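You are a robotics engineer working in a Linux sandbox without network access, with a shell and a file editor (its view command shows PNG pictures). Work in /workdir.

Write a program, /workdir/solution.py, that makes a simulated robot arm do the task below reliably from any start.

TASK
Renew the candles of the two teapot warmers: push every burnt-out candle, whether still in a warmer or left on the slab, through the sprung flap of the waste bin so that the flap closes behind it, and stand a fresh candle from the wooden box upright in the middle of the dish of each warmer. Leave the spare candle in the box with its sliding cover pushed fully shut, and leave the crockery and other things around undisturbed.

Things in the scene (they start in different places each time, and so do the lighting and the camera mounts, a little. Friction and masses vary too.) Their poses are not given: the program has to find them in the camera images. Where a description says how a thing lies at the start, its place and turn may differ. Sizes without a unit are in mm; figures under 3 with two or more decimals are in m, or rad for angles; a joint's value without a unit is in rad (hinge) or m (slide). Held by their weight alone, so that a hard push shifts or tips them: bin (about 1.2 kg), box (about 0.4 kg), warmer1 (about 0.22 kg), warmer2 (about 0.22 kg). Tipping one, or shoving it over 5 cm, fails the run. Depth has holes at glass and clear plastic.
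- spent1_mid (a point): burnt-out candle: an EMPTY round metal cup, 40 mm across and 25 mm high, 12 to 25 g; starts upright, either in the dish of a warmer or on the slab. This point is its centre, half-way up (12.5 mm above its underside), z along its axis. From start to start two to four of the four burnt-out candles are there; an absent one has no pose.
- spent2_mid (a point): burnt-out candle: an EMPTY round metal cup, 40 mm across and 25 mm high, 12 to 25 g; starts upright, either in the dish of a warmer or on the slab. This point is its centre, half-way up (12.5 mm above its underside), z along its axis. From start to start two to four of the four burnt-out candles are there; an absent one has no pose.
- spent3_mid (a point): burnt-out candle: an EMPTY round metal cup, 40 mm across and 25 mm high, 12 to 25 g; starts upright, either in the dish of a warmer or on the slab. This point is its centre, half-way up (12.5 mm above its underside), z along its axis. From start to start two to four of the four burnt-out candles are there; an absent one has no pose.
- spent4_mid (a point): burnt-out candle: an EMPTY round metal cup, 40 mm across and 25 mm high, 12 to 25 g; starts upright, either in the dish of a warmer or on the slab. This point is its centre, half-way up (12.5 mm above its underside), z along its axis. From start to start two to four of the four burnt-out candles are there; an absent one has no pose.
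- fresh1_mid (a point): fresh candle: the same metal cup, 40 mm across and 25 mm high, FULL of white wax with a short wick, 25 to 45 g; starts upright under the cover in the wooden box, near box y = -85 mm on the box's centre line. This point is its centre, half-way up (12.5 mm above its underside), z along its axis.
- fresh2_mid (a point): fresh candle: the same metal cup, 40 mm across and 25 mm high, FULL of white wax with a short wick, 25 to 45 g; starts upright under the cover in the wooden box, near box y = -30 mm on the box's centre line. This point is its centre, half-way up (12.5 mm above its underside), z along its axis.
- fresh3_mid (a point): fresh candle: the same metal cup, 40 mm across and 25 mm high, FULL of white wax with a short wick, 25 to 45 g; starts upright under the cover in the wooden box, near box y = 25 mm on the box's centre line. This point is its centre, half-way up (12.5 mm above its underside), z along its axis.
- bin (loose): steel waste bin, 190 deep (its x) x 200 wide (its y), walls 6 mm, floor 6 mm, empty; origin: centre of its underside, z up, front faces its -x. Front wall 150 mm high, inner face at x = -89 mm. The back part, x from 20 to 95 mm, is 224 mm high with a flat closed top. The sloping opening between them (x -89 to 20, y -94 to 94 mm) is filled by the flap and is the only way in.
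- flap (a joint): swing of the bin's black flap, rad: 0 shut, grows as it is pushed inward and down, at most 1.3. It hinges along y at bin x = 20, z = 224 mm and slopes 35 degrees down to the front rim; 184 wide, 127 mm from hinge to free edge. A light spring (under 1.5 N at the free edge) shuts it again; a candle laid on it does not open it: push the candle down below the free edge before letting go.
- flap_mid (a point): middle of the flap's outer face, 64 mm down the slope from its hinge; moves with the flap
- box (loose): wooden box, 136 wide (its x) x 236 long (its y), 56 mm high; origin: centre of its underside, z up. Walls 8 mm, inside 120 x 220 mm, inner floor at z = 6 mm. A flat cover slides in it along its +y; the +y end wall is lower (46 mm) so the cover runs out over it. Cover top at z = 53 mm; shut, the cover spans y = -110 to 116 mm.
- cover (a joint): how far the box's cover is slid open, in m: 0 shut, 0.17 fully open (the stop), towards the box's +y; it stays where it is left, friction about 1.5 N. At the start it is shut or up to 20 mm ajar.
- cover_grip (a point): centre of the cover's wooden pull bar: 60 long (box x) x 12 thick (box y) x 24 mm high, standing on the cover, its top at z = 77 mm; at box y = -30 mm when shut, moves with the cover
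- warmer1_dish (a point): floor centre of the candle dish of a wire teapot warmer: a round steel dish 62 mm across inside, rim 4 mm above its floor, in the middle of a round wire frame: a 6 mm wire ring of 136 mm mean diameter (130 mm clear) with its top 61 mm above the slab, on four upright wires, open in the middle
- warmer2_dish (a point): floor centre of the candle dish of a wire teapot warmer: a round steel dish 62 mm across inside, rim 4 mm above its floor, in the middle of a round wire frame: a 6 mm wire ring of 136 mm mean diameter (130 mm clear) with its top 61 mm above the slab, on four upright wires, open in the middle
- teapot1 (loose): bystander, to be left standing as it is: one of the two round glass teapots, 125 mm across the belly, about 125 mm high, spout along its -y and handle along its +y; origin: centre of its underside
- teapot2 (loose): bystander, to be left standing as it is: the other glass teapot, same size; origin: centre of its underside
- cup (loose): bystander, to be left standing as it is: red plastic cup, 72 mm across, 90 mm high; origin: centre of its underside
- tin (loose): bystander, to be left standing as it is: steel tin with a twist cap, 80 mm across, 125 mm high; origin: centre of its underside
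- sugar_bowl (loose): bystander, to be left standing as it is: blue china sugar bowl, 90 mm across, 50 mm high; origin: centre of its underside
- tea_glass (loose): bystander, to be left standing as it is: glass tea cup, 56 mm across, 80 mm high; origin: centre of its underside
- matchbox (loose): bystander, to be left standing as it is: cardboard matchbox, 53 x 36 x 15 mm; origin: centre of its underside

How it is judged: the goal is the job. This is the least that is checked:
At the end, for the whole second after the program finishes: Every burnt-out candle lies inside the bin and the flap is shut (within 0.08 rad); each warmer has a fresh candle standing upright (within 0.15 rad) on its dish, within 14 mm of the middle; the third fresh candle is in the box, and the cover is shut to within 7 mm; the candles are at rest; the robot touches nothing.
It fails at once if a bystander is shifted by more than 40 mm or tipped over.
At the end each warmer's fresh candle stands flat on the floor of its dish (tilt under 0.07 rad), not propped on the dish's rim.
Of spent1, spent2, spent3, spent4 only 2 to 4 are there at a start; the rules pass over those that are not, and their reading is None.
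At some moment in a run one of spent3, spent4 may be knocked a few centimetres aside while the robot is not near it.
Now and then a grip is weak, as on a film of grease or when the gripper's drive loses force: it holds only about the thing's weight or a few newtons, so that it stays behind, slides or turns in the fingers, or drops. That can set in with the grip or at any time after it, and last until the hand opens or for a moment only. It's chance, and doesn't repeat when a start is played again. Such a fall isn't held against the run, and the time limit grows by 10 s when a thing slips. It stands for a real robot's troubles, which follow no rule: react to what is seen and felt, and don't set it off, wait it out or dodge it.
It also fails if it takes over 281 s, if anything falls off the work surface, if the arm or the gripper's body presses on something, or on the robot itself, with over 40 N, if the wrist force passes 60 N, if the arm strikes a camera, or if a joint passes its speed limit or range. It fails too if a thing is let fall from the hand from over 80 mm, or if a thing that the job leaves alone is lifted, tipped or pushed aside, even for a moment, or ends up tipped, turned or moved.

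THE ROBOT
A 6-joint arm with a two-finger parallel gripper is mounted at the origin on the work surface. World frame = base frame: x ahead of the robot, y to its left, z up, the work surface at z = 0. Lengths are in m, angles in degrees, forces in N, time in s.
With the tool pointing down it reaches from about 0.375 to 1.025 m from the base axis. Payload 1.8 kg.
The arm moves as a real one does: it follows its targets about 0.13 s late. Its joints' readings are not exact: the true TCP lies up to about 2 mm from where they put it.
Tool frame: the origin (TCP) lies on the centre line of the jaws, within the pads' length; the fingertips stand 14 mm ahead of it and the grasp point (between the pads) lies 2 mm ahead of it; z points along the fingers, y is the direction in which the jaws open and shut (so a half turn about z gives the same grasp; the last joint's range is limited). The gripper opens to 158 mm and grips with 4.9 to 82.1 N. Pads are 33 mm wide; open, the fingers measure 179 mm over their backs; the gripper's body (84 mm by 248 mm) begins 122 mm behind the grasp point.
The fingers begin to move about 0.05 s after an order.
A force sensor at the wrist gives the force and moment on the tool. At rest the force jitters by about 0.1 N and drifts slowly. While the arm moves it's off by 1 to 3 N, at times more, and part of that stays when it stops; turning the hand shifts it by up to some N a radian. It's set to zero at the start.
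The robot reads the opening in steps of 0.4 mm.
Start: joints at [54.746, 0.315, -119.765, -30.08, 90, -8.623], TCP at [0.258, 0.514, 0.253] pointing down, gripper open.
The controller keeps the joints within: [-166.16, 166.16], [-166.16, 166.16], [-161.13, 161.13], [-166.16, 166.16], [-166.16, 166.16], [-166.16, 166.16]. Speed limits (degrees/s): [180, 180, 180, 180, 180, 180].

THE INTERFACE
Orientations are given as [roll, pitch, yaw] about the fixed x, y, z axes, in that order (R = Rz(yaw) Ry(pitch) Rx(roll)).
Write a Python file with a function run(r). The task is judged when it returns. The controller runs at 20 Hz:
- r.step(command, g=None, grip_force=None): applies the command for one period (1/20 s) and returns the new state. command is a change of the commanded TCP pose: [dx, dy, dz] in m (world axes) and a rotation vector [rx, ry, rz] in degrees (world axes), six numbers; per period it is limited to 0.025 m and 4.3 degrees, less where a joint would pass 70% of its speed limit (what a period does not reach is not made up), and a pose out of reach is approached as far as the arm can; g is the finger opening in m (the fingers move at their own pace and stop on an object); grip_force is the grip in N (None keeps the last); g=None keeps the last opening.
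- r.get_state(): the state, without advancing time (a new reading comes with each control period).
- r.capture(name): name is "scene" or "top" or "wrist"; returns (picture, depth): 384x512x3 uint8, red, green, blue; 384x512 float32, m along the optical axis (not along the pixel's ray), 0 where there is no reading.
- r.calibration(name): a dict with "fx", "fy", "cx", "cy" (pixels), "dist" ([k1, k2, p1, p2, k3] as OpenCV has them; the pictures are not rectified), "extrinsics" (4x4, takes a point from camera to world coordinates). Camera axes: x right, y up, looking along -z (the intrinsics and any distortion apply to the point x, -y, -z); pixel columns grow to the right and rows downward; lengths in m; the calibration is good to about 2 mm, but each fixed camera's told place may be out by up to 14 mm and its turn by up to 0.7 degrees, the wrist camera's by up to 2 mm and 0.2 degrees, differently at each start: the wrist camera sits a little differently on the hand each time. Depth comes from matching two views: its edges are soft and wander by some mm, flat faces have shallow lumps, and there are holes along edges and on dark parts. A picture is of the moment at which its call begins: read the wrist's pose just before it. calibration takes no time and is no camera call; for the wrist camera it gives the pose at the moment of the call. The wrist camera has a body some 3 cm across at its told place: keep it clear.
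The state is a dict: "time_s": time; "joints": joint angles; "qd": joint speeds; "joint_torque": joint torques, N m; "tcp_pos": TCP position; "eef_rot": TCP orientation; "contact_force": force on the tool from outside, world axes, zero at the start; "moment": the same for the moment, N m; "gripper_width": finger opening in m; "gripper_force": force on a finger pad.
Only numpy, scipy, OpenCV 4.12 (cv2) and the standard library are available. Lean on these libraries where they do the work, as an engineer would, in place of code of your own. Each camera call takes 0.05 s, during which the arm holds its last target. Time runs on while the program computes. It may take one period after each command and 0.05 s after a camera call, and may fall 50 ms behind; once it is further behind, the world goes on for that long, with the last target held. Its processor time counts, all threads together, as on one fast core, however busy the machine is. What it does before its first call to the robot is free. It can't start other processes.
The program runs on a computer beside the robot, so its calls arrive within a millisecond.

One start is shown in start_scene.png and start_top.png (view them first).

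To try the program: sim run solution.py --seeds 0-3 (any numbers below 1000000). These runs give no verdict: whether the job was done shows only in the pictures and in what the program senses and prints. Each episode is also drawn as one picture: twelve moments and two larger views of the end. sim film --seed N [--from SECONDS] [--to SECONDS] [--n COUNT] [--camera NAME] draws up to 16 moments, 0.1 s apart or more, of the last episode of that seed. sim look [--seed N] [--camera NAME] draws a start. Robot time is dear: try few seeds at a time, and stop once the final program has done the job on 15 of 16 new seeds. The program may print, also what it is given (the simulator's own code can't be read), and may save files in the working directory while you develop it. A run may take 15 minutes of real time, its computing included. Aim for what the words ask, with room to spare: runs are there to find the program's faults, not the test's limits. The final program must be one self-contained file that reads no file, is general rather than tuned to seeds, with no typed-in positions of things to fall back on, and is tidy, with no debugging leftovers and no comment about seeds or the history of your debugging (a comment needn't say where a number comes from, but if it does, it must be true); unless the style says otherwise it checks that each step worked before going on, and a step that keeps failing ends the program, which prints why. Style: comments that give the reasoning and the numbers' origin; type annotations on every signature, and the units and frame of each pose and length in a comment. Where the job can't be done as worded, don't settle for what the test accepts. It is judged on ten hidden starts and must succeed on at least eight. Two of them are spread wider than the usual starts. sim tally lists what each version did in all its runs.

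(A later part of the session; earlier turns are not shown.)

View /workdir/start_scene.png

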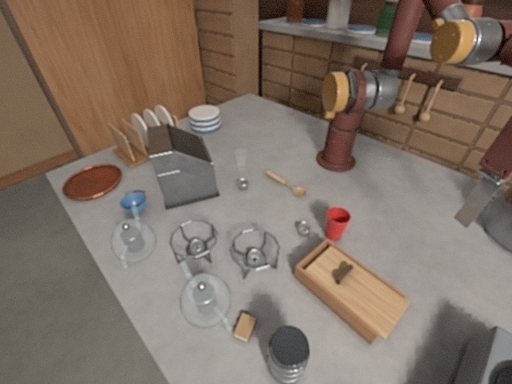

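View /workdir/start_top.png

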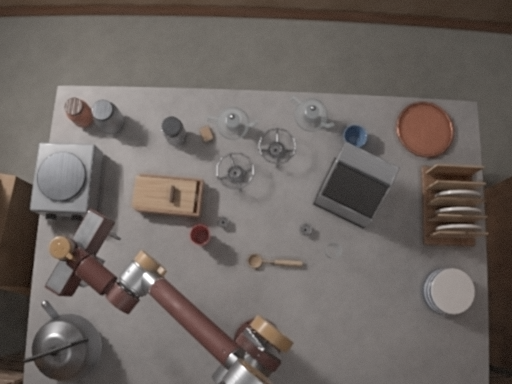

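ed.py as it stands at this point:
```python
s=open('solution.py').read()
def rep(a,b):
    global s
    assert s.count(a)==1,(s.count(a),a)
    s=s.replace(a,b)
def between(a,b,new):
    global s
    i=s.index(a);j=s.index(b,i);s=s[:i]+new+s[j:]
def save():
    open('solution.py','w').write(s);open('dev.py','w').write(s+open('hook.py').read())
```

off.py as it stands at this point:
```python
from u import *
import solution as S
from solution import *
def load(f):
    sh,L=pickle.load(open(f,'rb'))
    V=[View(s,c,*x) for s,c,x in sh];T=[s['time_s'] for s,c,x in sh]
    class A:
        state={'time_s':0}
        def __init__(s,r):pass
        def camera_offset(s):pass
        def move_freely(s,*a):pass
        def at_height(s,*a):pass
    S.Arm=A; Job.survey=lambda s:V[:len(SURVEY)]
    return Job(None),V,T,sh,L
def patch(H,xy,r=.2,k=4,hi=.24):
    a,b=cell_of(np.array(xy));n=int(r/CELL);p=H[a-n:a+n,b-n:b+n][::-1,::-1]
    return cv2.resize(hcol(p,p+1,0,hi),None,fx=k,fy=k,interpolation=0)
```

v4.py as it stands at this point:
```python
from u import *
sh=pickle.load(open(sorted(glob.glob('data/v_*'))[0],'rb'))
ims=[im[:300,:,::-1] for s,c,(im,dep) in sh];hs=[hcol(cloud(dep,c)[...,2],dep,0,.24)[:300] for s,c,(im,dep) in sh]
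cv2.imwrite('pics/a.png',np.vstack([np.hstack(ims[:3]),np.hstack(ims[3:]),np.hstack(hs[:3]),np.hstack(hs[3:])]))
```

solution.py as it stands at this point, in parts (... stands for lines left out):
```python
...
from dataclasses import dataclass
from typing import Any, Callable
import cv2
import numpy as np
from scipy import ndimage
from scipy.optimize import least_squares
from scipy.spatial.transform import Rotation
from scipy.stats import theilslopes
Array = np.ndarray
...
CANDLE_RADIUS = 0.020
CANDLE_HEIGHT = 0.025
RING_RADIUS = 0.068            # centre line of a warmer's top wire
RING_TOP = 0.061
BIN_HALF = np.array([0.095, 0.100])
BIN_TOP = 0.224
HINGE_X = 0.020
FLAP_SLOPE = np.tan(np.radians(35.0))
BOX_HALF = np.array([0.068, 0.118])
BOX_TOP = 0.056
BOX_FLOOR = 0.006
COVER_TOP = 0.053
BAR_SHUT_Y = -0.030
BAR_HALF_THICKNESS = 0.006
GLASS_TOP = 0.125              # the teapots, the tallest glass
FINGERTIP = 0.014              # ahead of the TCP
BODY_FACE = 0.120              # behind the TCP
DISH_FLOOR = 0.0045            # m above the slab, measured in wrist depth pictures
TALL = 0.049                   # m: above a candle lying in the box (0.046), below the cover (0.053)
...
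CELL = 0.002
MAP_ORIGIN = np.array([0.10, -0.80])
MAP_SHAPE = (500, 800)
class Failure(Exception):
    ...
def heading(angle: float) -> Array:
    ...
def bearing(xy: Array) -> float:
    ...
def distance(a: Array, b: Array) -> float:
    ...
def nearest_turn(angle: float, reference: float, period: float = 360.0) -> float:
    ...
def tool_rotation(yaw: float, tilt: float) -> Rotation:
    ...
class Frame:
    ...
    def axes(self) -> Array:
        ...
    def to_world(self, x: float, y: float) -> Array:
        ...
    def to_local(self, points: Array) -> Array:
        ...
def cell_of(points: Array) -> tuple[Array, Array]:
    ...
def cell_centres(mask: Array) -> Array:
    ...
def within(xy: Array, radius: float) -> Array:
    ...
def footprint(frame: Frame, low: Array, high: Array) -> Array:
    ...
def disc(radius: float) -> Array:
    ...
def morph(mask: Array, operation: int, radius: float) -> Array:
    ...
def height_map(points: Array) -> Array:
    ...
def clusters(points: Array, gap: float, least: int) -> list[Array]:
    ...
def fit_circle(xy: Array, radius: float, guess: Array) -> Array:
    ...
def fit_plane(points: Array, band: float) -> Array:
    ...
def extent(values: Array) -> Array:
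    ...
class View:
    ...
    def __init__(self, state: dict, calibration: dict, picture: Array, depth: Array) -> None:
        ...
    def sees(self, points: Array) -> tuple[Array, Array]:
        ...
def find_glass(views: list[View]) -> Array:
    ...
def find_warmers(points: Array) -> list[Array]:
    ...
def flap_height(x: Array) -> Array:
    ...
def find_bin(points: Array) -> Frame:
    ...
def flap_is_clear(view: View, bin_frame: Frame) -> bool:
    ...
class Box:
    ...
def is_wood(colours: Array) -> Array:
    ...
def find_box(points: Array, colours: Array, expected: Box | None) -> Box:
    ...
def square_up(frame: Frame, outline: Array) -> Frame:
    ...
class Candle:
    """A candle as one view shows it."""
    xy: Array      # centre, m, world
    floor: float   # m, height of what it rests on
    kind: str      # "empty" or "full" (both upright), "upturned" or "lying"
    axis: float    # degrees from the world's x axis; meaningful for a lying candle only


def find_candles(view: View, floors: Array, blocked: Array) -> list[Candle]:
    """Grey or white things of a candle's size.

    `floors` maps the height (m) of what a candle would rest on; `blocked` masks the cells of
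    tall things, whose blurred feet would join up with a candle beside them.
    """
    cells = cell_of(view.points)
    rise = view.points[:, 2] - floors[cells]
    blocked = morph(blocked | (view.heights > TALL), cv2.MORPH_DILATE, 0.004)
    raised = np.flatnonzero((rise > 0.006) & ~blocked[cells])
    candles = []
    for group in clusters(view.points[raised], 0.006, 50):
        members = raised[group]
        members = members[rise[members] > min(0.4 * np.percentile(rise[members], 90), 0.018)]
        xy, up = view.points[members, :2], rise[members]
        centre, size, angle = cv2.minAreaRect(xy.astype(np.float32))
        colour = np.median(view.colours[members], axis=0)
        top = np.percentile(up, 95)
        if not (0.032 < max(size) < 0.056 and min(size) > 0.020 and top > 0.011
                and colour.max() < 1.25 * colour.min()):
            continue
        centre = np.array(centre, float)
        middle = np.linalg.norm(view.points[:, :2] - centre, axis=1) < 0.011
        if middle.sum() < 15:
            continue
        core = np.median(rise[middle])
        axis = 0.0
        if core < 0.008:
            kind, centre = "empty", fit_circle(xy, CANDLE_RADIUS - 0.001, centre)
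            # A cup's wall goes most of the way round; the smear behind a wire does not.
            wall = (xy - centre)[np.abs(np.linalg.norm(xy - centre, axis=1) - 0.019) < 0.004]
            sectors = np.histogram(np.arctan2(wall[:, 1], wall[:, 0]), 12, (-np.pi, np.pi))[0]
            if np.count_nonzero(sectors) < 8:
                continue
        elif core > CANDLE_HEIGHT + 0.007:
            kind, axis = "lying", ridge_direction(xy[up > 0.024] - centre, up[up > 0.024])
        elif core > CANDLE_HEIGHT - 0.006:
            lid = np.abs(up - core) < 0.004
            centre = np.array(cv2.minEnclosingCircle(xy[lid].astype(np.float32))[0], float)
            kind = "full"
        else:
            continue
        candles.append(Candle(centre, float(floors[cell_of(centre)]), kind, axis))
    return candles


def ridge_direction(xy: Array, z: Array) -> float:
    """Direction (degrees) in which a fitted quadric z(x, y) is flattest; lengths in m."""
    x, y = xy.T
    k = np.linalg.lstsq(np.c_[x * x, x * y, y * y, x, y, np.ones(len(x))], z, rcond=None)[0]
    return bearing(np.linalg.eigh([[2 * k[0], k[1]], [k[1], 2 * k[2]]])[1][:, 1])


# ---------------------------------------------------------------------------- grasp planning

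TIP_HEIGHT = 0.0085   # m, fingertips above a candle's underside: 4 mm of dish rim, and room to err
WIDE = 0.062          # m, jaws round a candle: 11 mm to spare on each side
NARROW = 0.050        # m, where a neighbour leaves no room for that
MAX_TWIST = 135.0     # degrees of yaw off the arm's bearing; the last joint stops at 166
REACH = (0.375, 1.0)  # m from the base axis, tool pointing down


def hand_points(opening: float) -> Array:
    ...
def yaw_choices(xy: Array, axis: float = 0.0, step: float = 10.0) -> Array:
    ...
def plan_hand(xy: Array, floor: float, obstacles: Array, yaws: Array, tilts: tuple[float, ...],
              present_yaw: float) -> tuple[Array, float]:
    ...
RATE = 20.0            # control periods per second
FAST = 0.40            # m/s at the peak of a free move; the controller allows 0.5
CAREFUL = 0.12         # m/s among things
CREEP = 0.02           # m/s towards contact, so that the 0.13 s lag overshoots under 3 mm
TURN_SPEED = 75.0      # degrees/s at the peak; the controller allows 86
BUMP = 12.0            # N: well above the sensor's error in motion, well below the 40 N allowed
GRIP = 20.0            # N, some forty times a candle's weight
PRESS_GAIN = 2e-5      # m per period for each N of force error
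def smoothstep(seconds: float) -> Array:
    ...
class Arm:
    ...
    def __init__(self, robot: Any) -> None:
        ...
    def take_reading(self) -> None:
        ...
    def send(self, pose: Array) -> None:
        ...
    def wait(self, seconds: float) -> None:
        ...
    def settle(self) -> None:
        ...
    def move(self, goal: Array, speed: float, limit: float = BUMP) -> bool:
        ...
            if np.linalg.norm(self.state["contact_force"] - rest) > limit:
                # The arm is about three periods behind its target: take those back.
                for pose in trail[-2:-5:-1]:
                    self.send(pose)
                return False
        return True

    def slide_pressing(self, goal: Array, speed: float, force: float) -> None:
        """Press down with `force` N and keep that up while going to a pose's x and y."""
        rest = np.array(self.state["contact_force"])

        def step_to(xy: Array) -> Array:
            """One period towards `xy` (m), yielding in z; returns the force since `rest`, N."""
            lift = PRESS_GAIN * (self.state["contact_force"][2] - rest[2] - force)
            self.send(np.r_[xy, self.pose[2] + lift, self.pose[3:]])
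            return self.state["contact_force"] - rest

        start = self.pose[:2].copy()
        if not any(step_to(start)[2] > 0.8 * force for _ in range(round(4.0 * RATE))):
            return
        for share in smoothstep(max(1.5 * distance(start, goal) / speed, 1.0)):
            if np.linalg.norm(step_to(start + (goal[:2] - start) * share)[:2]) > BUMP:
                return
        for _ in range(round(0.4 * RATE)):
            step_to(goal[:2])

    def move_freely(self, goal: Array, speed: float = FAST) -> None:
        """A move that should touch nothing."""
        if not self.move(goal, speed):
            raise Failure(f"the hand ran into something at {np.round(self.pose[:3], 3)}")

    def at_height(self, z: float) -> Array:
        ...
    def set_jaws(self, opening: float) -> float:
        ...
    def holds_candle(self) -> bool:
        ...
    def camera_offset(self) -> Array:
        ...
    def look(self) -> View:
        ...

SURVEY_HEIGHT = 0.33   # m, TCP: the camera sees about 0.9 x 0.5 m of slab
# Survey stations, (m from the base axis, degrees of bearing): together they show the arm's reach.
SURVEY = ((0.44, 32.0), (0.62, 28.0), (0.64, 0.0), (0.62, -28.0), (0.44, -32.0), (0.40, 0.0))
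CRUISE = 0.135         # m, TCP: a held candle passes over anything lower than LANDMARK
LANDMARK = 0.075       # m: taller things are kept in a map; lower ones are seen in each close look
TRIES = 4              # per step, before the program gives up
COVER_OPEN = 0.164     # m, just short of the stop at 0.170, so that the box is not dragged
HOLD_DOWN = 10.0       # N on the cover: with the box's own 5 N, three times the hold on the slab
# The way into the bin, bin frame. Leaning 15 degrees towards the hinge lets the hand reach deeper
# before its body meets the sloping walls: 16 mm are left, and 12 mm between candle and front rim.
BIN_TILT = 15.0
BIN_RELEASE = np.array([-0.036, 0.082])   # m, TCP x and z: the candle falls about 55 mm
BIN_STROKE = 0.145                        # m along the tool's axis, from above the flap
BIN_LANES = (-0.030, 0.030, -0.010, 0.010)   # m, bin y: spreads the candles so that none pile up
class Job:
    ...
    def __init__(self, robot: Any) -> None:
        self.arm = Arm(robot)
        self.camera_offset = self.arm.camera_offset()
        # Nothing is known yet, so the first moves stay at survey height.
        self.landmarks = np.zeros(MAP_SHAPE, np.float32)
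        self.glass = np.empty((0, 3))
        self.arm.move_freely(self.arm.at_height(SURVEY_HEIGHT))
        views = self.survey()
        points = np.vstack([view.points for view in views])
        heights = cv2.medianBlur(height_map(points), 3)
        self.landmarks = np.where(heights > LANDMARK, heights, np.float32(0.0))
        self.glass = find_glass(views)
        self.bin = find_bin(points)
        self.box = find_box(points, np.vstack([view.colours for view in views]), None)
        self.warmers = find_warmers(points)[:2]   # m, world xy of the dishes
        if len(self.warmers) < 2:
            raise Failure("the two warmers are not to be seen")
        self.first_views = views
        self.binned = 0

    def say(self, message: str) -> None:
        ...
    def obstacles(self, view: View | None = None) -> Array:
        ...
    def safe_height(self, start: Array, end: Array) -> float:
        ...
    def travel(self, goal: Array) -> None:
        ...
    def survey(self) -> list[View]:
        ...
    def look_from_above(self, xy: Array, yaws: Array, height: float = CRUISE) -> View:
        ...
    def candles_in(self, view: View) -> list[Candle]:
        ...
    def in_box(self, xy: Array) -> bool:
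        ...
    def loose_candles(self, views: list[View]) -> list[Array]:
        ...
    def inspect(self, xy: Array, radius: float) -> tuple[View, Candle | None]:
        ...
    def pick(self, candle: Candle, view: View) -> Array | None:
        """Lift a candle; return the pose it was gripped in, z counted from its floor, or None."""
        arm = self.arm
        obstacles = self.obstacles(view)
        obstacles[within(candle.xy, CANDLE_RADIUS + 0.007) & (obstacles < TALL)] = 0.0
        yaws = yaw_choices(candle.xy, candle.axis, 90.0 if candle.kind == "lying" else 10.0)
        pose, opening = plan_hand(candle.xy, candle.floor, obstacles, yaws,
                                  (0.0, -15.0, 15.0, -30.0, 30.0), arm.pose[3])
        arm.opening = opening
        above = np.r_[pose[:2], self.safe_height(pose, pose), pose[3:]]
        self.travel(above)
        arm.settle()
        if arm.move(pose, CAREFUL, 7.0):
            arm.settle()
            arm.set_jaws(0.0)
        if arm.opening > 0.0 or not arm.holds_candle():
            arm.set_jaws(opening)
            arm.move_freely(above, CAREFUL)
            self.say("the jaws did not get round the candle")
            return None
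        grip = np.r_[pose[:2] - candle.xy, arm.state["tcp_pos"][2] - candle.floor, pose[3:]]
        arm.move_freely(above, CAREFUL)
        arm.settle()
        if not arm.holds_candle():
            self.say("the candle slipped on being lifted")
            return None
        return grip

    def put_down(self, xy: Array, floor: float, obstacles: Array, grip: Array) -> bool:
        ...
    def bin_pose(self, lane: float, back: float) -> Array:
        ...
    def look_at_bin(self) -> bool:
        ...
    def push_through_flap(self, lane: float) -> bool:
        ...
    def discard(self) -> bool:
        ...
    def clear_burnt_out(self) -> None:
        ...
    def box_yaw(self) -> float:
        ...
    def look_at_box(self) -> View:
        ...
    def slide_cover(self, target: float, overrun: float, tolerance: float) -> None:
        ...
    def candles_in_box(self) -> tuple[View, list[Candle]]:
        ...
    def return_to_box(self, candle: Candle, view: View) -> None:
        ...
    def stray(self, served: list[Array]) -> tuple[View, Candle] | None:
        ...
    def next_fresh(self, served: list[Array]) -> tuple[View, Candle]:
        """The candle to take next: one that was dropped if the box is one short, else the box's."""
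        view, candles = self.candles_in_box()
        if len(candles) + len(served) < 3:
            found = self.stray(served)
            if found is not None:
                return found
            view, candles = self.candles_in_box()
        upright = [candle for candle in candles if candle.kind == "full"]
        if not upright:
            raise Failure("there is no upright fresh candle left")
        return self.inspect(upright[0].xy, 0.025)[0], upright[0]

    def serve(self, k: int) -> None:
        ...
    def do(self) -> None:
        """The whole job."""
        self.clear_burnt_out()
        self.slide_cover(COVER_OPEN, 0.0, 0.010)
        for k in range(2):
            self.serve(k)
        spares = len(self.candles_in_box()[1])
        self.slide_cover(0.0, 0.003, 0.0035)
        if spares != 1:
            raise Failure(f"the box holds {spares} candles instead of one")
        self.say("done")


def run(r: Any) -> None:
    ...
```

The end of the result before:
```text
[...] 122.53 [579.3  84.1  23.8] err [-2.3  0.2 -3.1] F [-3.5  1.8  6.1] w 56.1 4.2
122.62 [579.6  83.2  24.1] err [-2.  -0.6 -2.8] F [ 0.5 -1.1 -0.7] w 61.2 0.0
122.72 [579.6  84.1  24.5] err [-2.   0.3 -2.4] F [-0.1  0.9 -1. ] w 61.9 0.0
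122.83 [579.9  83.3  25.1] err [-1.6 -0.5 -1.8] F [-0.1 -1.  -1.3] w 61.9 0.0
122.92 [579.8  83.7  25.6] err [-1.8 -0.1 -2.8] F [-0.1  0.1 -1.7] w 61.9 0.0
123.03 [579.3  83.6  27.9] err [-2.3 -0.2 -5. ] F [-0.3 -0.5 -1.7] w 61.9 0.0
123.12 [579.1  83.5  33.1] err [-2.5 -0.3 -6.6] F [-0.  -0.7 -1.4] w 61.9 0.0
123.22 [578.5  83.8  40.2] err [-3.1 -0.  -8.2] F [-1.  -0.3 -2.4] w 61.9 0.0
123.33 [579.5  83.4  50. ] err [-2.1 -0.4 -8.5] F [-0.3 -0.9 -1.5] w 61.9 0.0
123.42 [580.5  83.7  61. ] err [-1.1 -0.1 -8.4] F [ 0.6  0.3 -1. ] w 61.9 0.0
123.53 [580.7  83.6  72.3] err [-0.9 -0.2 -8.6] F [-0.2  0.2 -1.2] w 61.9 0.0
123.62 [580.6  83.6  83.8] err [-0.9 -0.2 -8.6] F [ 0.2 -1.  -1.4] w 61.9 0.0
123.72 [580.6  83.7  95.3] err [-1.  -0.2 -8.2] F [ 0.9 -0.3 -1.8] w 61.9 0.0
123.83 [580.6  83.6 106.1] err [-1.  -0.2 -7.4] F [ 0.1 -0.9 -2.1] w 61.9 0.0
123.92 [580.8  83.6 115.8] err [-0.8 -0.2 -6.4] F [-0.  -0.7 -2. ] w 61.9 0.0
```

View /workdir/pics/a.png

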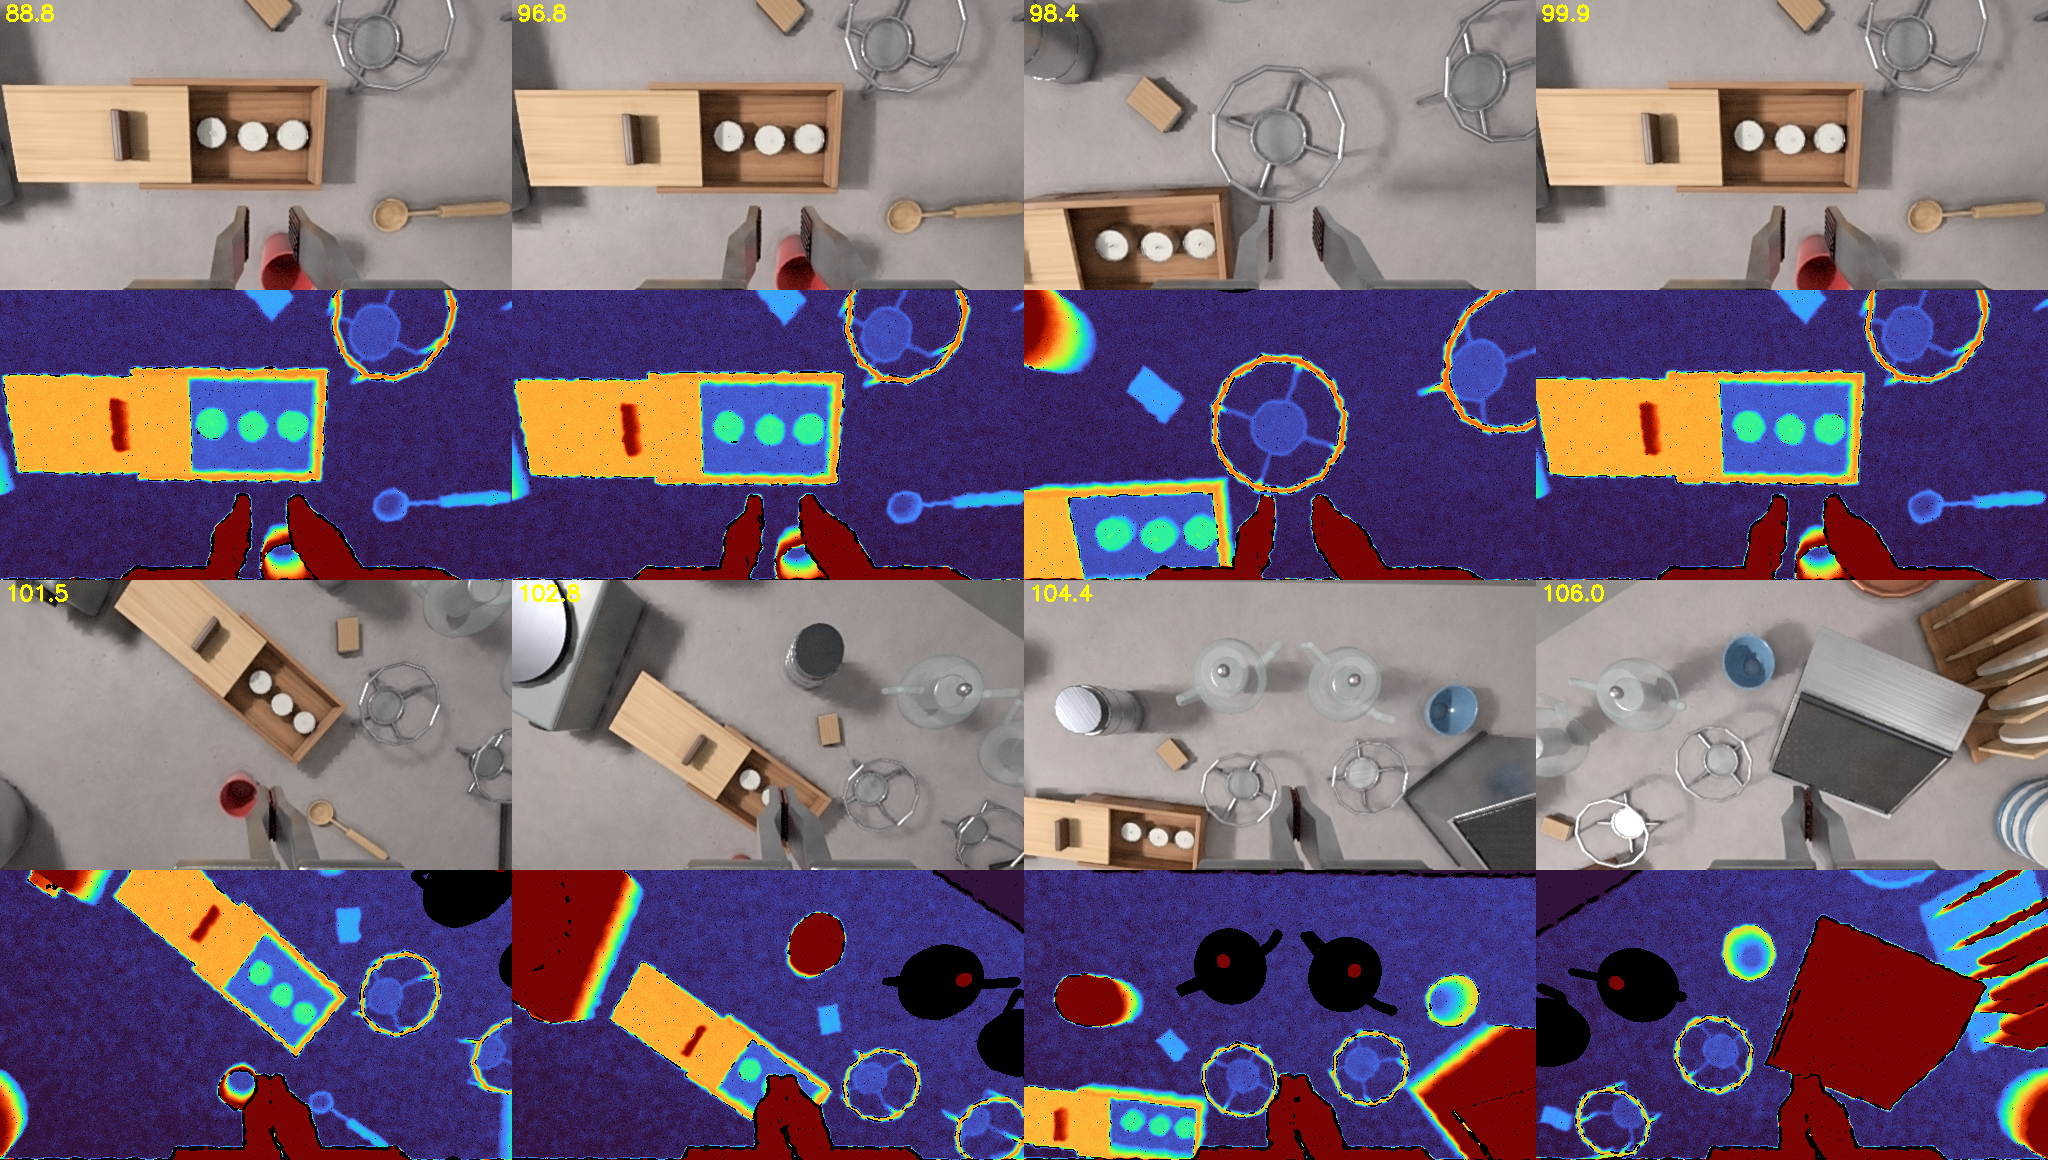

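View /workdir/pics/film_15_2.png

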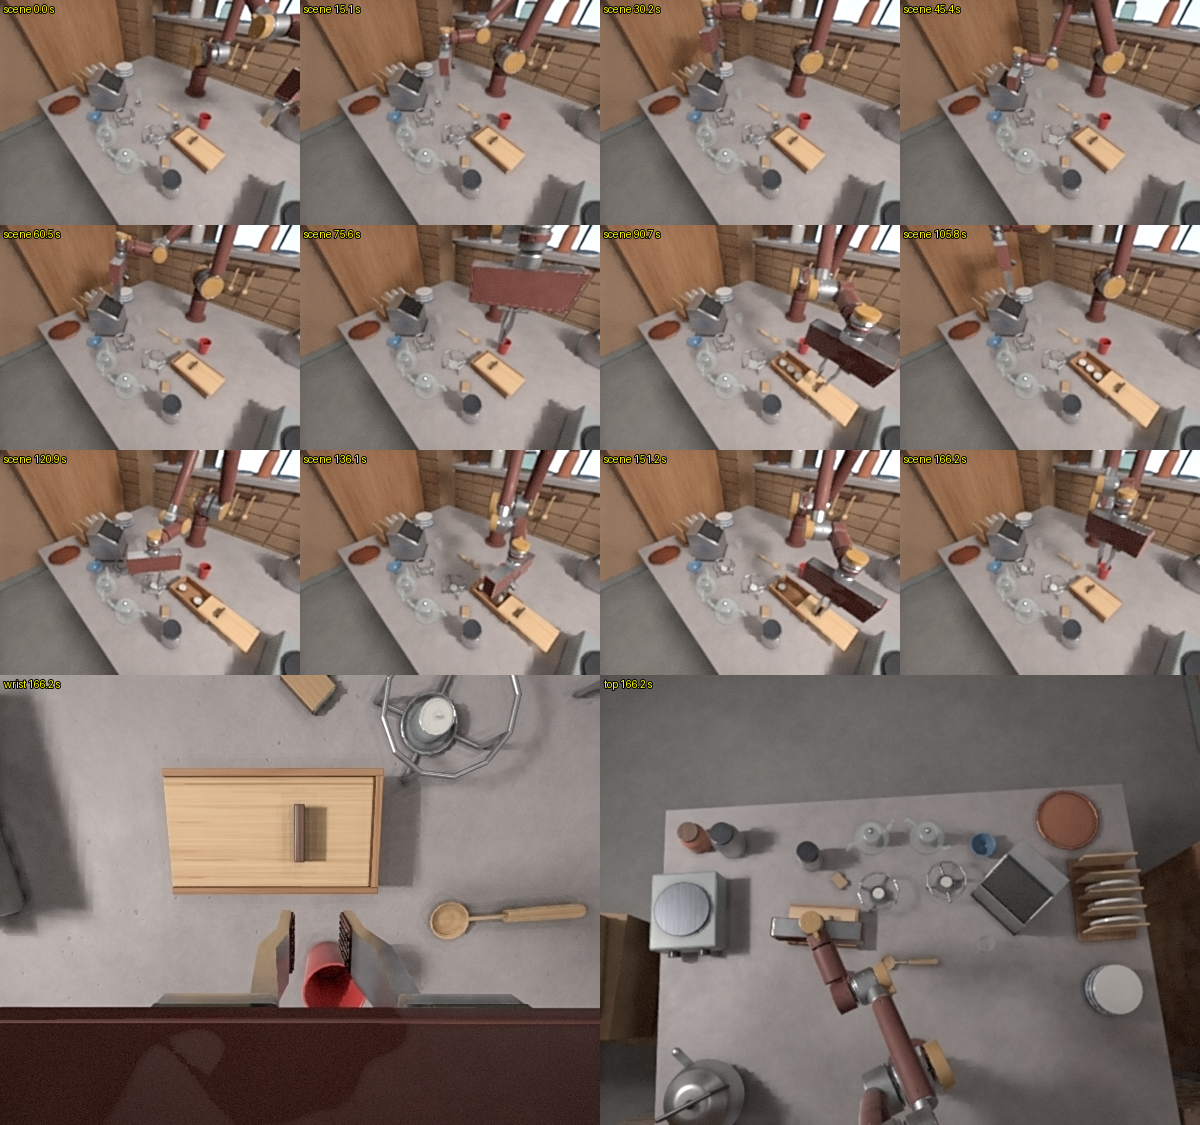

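```bash
cd /workdir; python3 - <<'E'
from ed import *
between("def find_candles","def ridge_direction",'''def find_candles(view: View, floors: Array, blocked: Array) -> list[Candle]:
    """Grey or white things of a candle's size and shape.

    `floors` maps the height (m) of what a candle would rest on; `blocked` masks the cells of
    tall things, whose blurred feet would join up with a candle beside them.
    """
    cells = cell_of(view.points)
    rise = view.points[:, 2] - floors[cells]
    blocked = morph(blocked | (view.heights > TALL), cv2.MORPH_DILATE, 0.004)
    raised = (rise > 0.006) & ~blocked[cells] & ~is_wood(view.colours)

    # A full candle is a flat disc: shrinking it by 12 mm parts it from whatever it touches.
    shapes = []
    lid = raised & (rise > CANDLE_HEIGHT - 0.005) & (rise < CANDLE_HEIGHT + 0.007)
    flat = morph(height_map(view.points[lid]) > 0, cv2.MORPH_CLOSE, 0.004)
    cores = cell_centres(morph(flat, cv2.MORPH_ERODE, 0.012))
    for group in clusters(cores, 0.004, 4):
        if np.ptp(cores[group], axis=0).max() < 0.026:
            centre = cores[group].mean(axis=0)
            shapes.append((centre, "full", 0.0))
            raised &= ~within(centre, CANDLE_RADIUS + 0.006)[cells]
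    points = np.c_[view.points[raised, :2], rise[raised]]
    for group in clusters(points, 0.006, 50):
        shapes += cup_or_lying(points[group])

    candles = []
    for centre, kind, axis in shapes:
        middle = within(centre, 0.012)[cells]
        if middle.sum() < 15:
            continue
        colour = np.median(view.colours[middle], axis=0)
        hollow = np.median(rise[middle]) < 0.008
        if colour.max() < 1.25 * colour.min() and hollow == (kind == "empty"):
            candles.append(Candle(centre, float(floors[cell_of(centre)]), kind, axis))
    return candles


def cup_or_lying(points: Array) -> list[tuple[Array, str, float]]:
    """Centre, kind and axis if the points (m, z from their floor) form a cup or a lying candle."""
    top = np.percentile(points[:, 2], 95)
    points = points[points[:, 2] > 0.4 * top]   # without the blurred foot
    centre, size, _ = cv2.minAreaRect(points[:, :2].astype(np.float32))
    centre = np.array(centre, float)
    if not (0.030 < max(size) < 0.056 and min(size) > 0.018 and top > 0.011):
        return []
    if top > CANDLE_HEIGHT + 0.009:
        back = points[points[:, 2] > 0.6 * top]
        return [(centre, "lying", ridge_direction(back[:, :2] - centre, back[:, 2]))]
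    # The thin wall of a cup goes most of the way round; the smear behind a wire does not.
    radius = CANDLE_RADIUS - 0.001
    centre = fit_circle(points[:, :2], radius, centre)
    spokes = points[:, :2] - centre
    spokes = spokes[np.abs(np.linalg.norm(spokes, axis=1) - radius) < 0.004]
    sectors = np.histogram(np.arctan2(spokes[:, 1], spokes[:, 0]), 12, (-np.pi, np.pi))[0]
    return [(centre, "empty", 0.0)] if np.count_nonzero(sectors) >= 8 else []


''')
between("    def slide_pressing","    def move_freely",'''    def yield_to(self, xy: Array, rest: Array, force: float) -> Array:
        """One period towards `xy` (m), giving way in z so as to press down with `force` N.

        Forces count from the reading `rest`; returns the one now felt, N, world axes.
        """
        lift = PRESS_GAIN * (self.state["contact_force"][2] - rest[2] - force)
        self.send(np.r_[xy, self.pose[2] + lift, self.pose[3:]])
        return self.state["contact_force"] - rest

    def ease_off(self, rest: Array) -> None:
        """Stop pressing down; a loaded arm would lurch by some mm when the jaws let go."""
        for _ in range(round(1.5 * RATE)):
            if self.yield_to(self.pose[:2], rest, -3.0)[2] < 1.0:
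                break

    def slide_pressing(self, goal: Array, speed: float, force: float) -> None:
        """Press down with `force` N and keep that up while going to a pose's x and y."""
        rest, start = np.array(self.state["contact_force"]), self.pose[:2].copy()
        way = (goal[:2] - start) / distance(goal, start)
        if any(self.yield_to(start, rest, force)[2] > 0.8 * force for _ in range(round(4 * RATE))):
            path = start + np.outer(smoothstep(max(1.5 * distance(start, goal) / speed, 0.5)),
                                    goal[:2] - start)
            # Under this load the arm stops some mm short: creep on until it is measured there.
            beyond = goal[:2] + np.outer(np.arange(0.0, 0.008, CREEP / 2 / RATE), way)
            for xy in np.vstack([path, beyond]):
                felt = self.yield_to(xy, rest, force)
                if -felt[:2] @ way > 8.0 or (goal[:2] - self.state["tcp_pos"][:2]) @ way < 0.0005:
                    break
        self.ease_off(rest)

''')
rep('''            arm.settle()
            arm.move(arm.at_height(floor + grip[2] - 0.003), CREEP, 3.0)
''','''            arm.settle()
            rest = np.array(arm.state["contact_force"])
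            arm.move(arm.at_height(floor + grip[2] - 0.003), CREEP, 3.0)
            arm.ease_off(rest)
''')
rep("TIP_HEIGHT = 0.0085 ","TIP_HEIGHT = 0.0095 ")
rep("return self.inspect(upright[0].xy, 0.025)[0], upright[0]","return view, upright[0]")
rep("COVER_OPEN = 0.164 ","COVER_OPEN = 0.162 ")
rep("self.slide_cover(COVER_OPEN, 0.0, 0.010)","self.slide_cover(COVER_OPEN, 0.003, 0.010)")
rep("self.slide_cover(0.0, 0.003, 0.0035)","self.slide_cover(0.0, 0.006, 0.003)")
save()
E
cat > t3.py <<'E'
from off import *
import sys
J,V,T,sh,L=load(sys.argv[1])
for v,t in zip(V,T):
    if len(sys.argv)>2 and not float(sys.argv[2])<=t<=float(sys.argv[3]): continue
    print(round(t,1),v.camera[:3,3].round(2),[(c.xy.round(3),c.kind) for c in J.candles_in(v)])
E
python3 t3.py data/r_350574913511.pkl
python3 - <<'E'
from off import *
J,V,T,sh,L=load('data/r_350574913511.pkl')
ims=[patch(J.obstacles(v),[.487,.308],.1,6,.07) for v,t in zip(V,T) if 125<t<131]
cv2.imwrite('pics/a.png',np.hstack(ims))
E
```

View /workdir/pics/a.png

```text
2.0 [0.43 0.29 0.55] [(array([0.417, 0.116]), 'empty'), (array([0.587, 0.08 ]), 'empty')]
3.4 [0.6  0.34 0.54] [(array([0.586, 0.084]), 'empty')]
4.8 [0.71 0.01 0.55] [(array([ 0.436, -0.213]), 'empty'), (array([0.588, 0.085]), 'empty')]
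6.5 [ 0.62 -0.31  0.54] []
7.8 [ 0.44 -0.26  0.54] [(array([0.422, 0.116]), 'empty'), (array([ 0.435, -0.216]), 'empty')]
9.7 [0.47 0.01 0.54] [(array([0.418, 0.118]), 'empty'), (array([ 0.432, -0.218]), 'empty'), (array([0.589, 0.081]), 'empty')]
12.1 [ 0.53 -0.37  0.49] [(array([ 0.436, -0.214]), 'empty')]
14.6 [ 0.44 -0.22  0.35] [(array([ 0.435, -0.216]), 'empty')]
30.1 [ 0.53 -0.37  0.49] []
32.4 [ 0.61 -0.16  0.35] []
33.9 [0.59 0.08 0.35] [(array([0.588, 0.084]), 'empty')]
49.0 [ 0.53 -0.37  0.49] []
52.5 [0.42 0.12 0.35] [(array([0.417, 0.118]), 'empty')]
67.5 [ 0.53 -0.37  0.49] []
68.9 [ 0.62 -0.31  0.54] []
70.4 [ 0.44 -0.26  0.54] []
72.3 [0.47 0.01 0.54] []
73.7 [0.43 0.28 0.54] []
75.4 [0.6  0.34 0.54] []
77.2 [0.71 0.01 0.55] []
79.3 [0.48 0.25 0.4 ] []
88.8 [0.47 0.26 0.4 ] [(array([0.472, 0.205]), 'full'), (array([0.478, 0.257]), 'full'), (array([0.488, 0.311]), 'full')]
96.8 [0.48 0.26 0.4 ] [(array([0.471, 0.2  ]), 'full'), (array([0.475, 0.253]), 'full'), (array([0.487, 0.308]), 'full')]
98.4 [0.58 0.09 0.35] [(array([0.474, 0.201]), 'full'), (array([0.478, 0.254]), 'full'), (array([0.491, 0.309]), 'full')]
99.9 [0.48 0.25 0.4 ] [(array([0.47, 0.2 ]), 'full'), (array([0.476, 0.253]), 'full'), (array([0.487, 0.307]), 'full')]
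101.5 [0.43 0.28 0.54] [(array([0.471, 0.199]), 'full'), (array([0.475, 0.252]), 'full'), (array([0.486, 0.306]), 'full')]
102.8 [0.6  0.34 0.54] [(array([0.487, 0.31 ]), 'full')]
104.4 [0.71 0.01 0.55] [(array([0.476, 0.203]), 'full'), (array([0.481, 0.253]), 'full'), (array([0.492, 0.308]), 'full')]
106.0 [ 0.62 -0.31  0.54] []
107.4 [ 0.44 -0.26  0.54] [(array([0.482, 0.251]), 'full'), (array([0.493, 0.301]), 'full')]
109.2 [0.47 0.01 0.54] [(array([0.473, 0.199]), 'full'), (array([0.478, 0.251]), 'full'), (array([0.49 , 0.307]), 'full')]
110.8 [0.48 0.25 0.4 ] [(array([0.47, 0.2 ]), 'full'), (array([0.475, 0.253]), 'full'), (array([0.487, 0.308]), 'full')]
112.0 [0.48 0.25 0.35] [(array([0.47 , 0.201]), 'full'), (array([0.477, 0.254]), 'full'), (array([0.487, 0.307]), 'full')]
125.0 [0.58 0.08 0.35] [(array([0.474, 0.202]), 'full'), (array([0.491, 0.308]), 'full'), (array([0.586, 0.082]), 'full')]
127.0 [ 0.61 -0.15  0.44] [(array([0.587, 0.08 ]), 'full')]
129.9 [0.48 0.25 0.4 ] [(array([0.47, 0.2 ]), 'full'), (array([0.487, 0.307]), 'full'), (array([0.583, 0.082]), 'full')]
131.0 [0.49 0.31 0.35] [(array([0.47 , 0.201]), 'full'), (array([0.487, 0.308]), 'full'), (array([0.577, 0.084]), 'full')]
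145.5 [ 0.61 -0.16  0.35] [(array([ 0.61 , -0.156]), 'full')]
147.6 [0.48 0.25 0.4 ] [(array([0.47, 0.2 ]), 'full'), (array([0.583, 0.083]), 'full')]
148.2 [0.48 0.25 0.4 ] [(array([0.47, 0.2 ]), 'full'), (array([0.583, 0.083]), 'full')]
157.6 [0.48 0.25 0.4 ] [(array([0.582, 0.083]), 'full')]
164.9 [0.47 0.25 0.4 ] [(array([0.582, 0.083]), 'full')]
```

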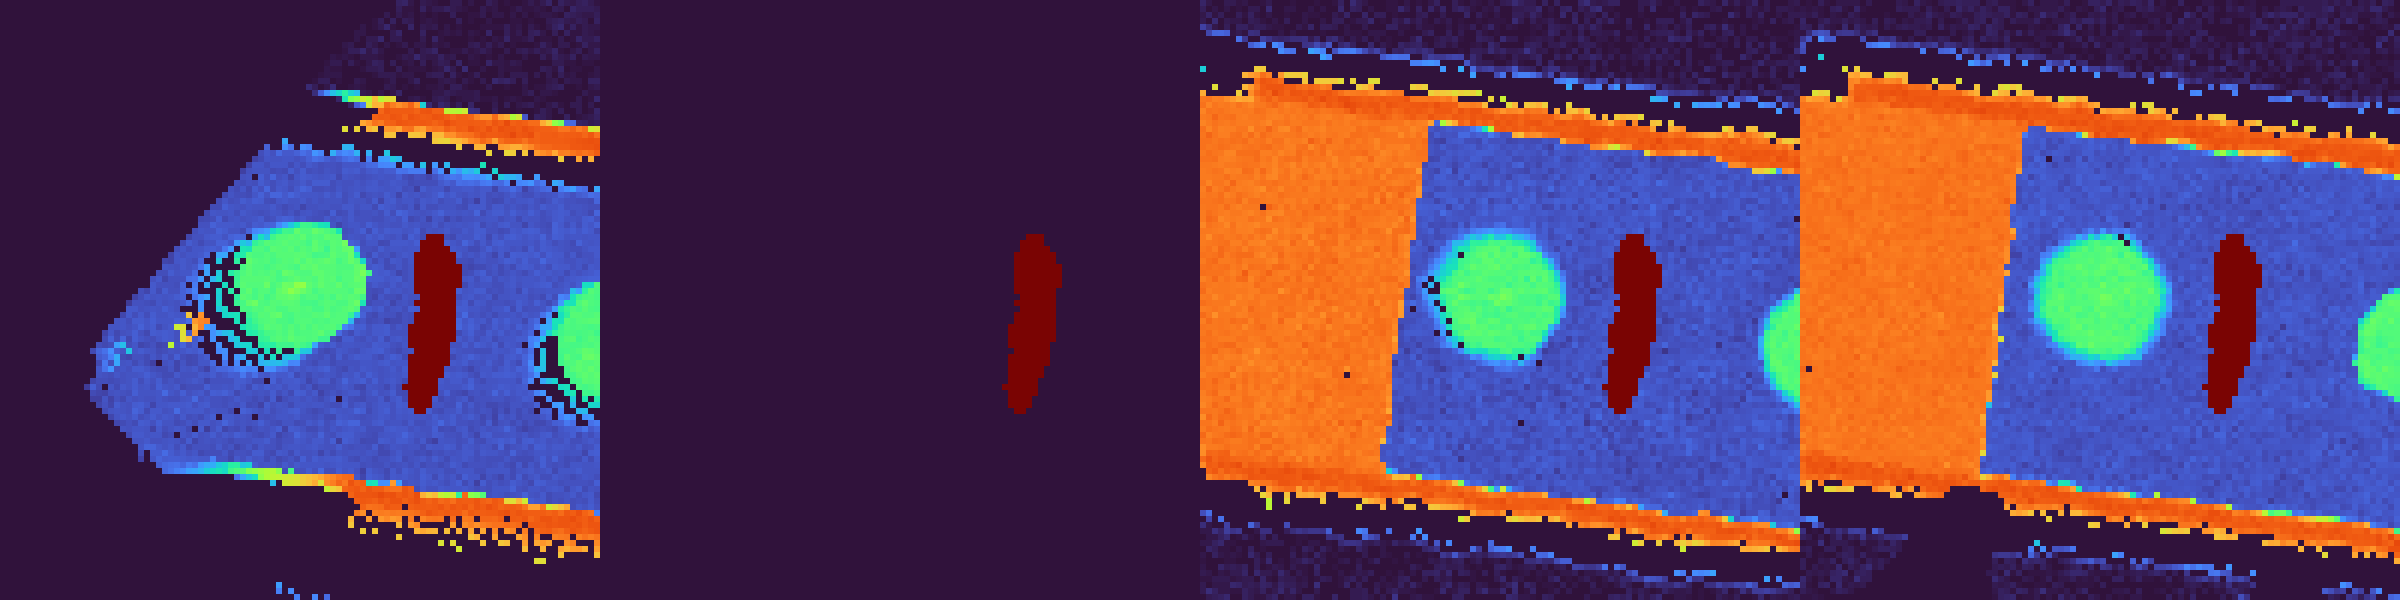

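```bash
cd /workdir; python3 - <<'E'
from ed import *
rep('''        self.warmers = find_warmers(points)[:2]''','''        self.landmarks[footprint(self.box.frame, -BOX_HALF, BOX_HALF)] = 0.0   # the bar will move
        self.warmers = find_warmers(points)[:2]''')
save()
E
sim run dev.py --seeds 4-7
```

```text
seed 4: ran (119.91 s, 0.61 s of it while the program computed)
  peaks (forces smoothed over 0.04 s; joint_speed as a share of its limit): {'wrist_N': 16.52, 'joint_speed': 0.52}
  printed:
          loose [[0.433, -0.058], [0.558, -0.08]] W [[0.553, -0.084], [0.649, -0.223]] bin [ 0.475 -0.397] -49 box [0.505 0.167] 355
          plan [ 0.558 -0.078  0.028 30.     0.   ] 0.062
      28.9 s  a burnt-out candle is in the bin
          plan [  0.433  -0.058   0.024 -40.      0.   ] 0.062
      45.5 s  a burnt-out candle is in the bin
          loose [] W [[0.552, -0.083], [0.649, -0.222]] bin [ 0.474 -0.398] -49 box [0.505 0.167] 355
      69.8 s  the cover is 160 mm open; the box moved 2 mm
          plan [ 0.5    0.141  0.03  60.     0.   ] 0.062
          plan [ 0.553 -0.083  0.028 10.     0.   ] 0.062
      86.5 s  a fresh candle stands 0.9 mm from the middle of warmer 1
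          plan [ 0.5    0.086  0.03  80.     0.   ] 0.062
          plan [ 0.65  -0.222  0.028 30.     0.   ] 0.062
     105.1 s  a fresh candle stands 0.9 mm from the middle of warmer 2
     118.6 s  the cover is 0 mm open; the box moved 13 mm
     118.6 s  done
    data/r_486338297954.pkl
seed 5: ran (41.84 s, 0.59 s of it while the program computed)
  peaks (forces smoothed over 0.04 s; joint_speed as a share of its limit): {'wrist_N': 15.65, 'joint_speed': 0.4}
  printed:
          loose [[0.572, -0.247], [0.376, -0.2], [0.552, 0.06]] W [[0.552, 0.06], [0.57, -0.246]] bin [ 0.443 -0.401] -42 box [0.405 0.339] 354
          plan [ 0.571 -0.248  0.028 40.     0.   ] 0.062
      20.1 s  the candle slipped on being lifted
          plan [ 0.551  0.063  0.028 80.     0.   ] 0.062
    stopped: the hand ran into something at [ 0.392 -0.397  0.098]
    data/r_445637363755.pkl
seed 6: ran (26.75 s, 0.5 s of it while the program computed)
  peaks (forces smoothed over 0.04 s; joint_speed as a share of its limit): {'wrist_N': 15.94, 'joint_speed': 0.28}
  printed:
          loose [[0.51, 0.059], [0.668, -0.048], [0.411, -0.184], [0.401, 0.138]] W [[0.513, 0.066], [0.669, -0.045]] bin [ 0.448 -0.422] -39 box [0.465 0.313] 357
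          plan [  0.411  -0.186   0.024 -40.      0.   ] 0.062
    stopped: the hand ran into something at [ 0.398 -0.42   0.098]
    data/r_434237709918.pkl
seed 7: ran (142.01 s, 0.76 s of it while the program computed)
  peaks (forces smoothed over 0.04 s; joint_speed as a share of its limit): {'wrist_N': 14.31, 'joint_speed': 0.56}
  printed:
          loose [[0.594, -0.27], [0.384, -0.188], [0.403, 0.124], [0.556, -0.093]] W [[0.551, -0.093], [0.596, -0.266]] bin [ 0.44  -0.428] -44 box [0.484 0.295] 5
          plan [ 0.594 -0.269  0.028 40.     0.   ] 0.062
      28.1 s  a burnt-out candle is in the bin
          plan [  0.383  -0.19    0.024 -90.      0.   ] 0.062
      45.8 s  a burnt-out candle is in the bin
          plan [ 0.558 -0.091  0.028 20.     0.   ] 0.062
      62.8 s  a burnt-out candle is in the bin
          loose [] W [[0.551, -0.093], [0.597, -0.265]] bin [ 0.44 -0.43] -44 box [0.484 0.295] 5
      89.3 s  the cover is 160 mm open; the box moved 1 mm
          plan [  0.482   0.266   0.03  -80.      0.   ] 0.05
          plan [   0.551   -0.093    0.028 -100.       0.   ] 0.062
     107.7 s  a fresh candle stands 2.0 mm from the middle of warmer 1
          plan [  0.477   0.327   0.03  -80.      0.   ] 0.062
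          plan [   0.597   -0.264    0.028 -150.       0.   ] 0.062
     126.4 s  a fresh candle stands 1.6 mm from the middle of warmer 2
     140.7 s  the cover is -1 mm open; the box moved 12 mm
     140.7 s  done
    data/r_498402281831.pkl
seed 4 drawn, picture: /workdir/pics/film_19_4.png
seed 5 drawn, picture: /workdir/pics/film_19_5.png
seed 6 drawn, picture: /workdir/pics/film_19_6.png
seed 7 drawn, picture: /workdir/pics/film_19_7.png
4 run
```

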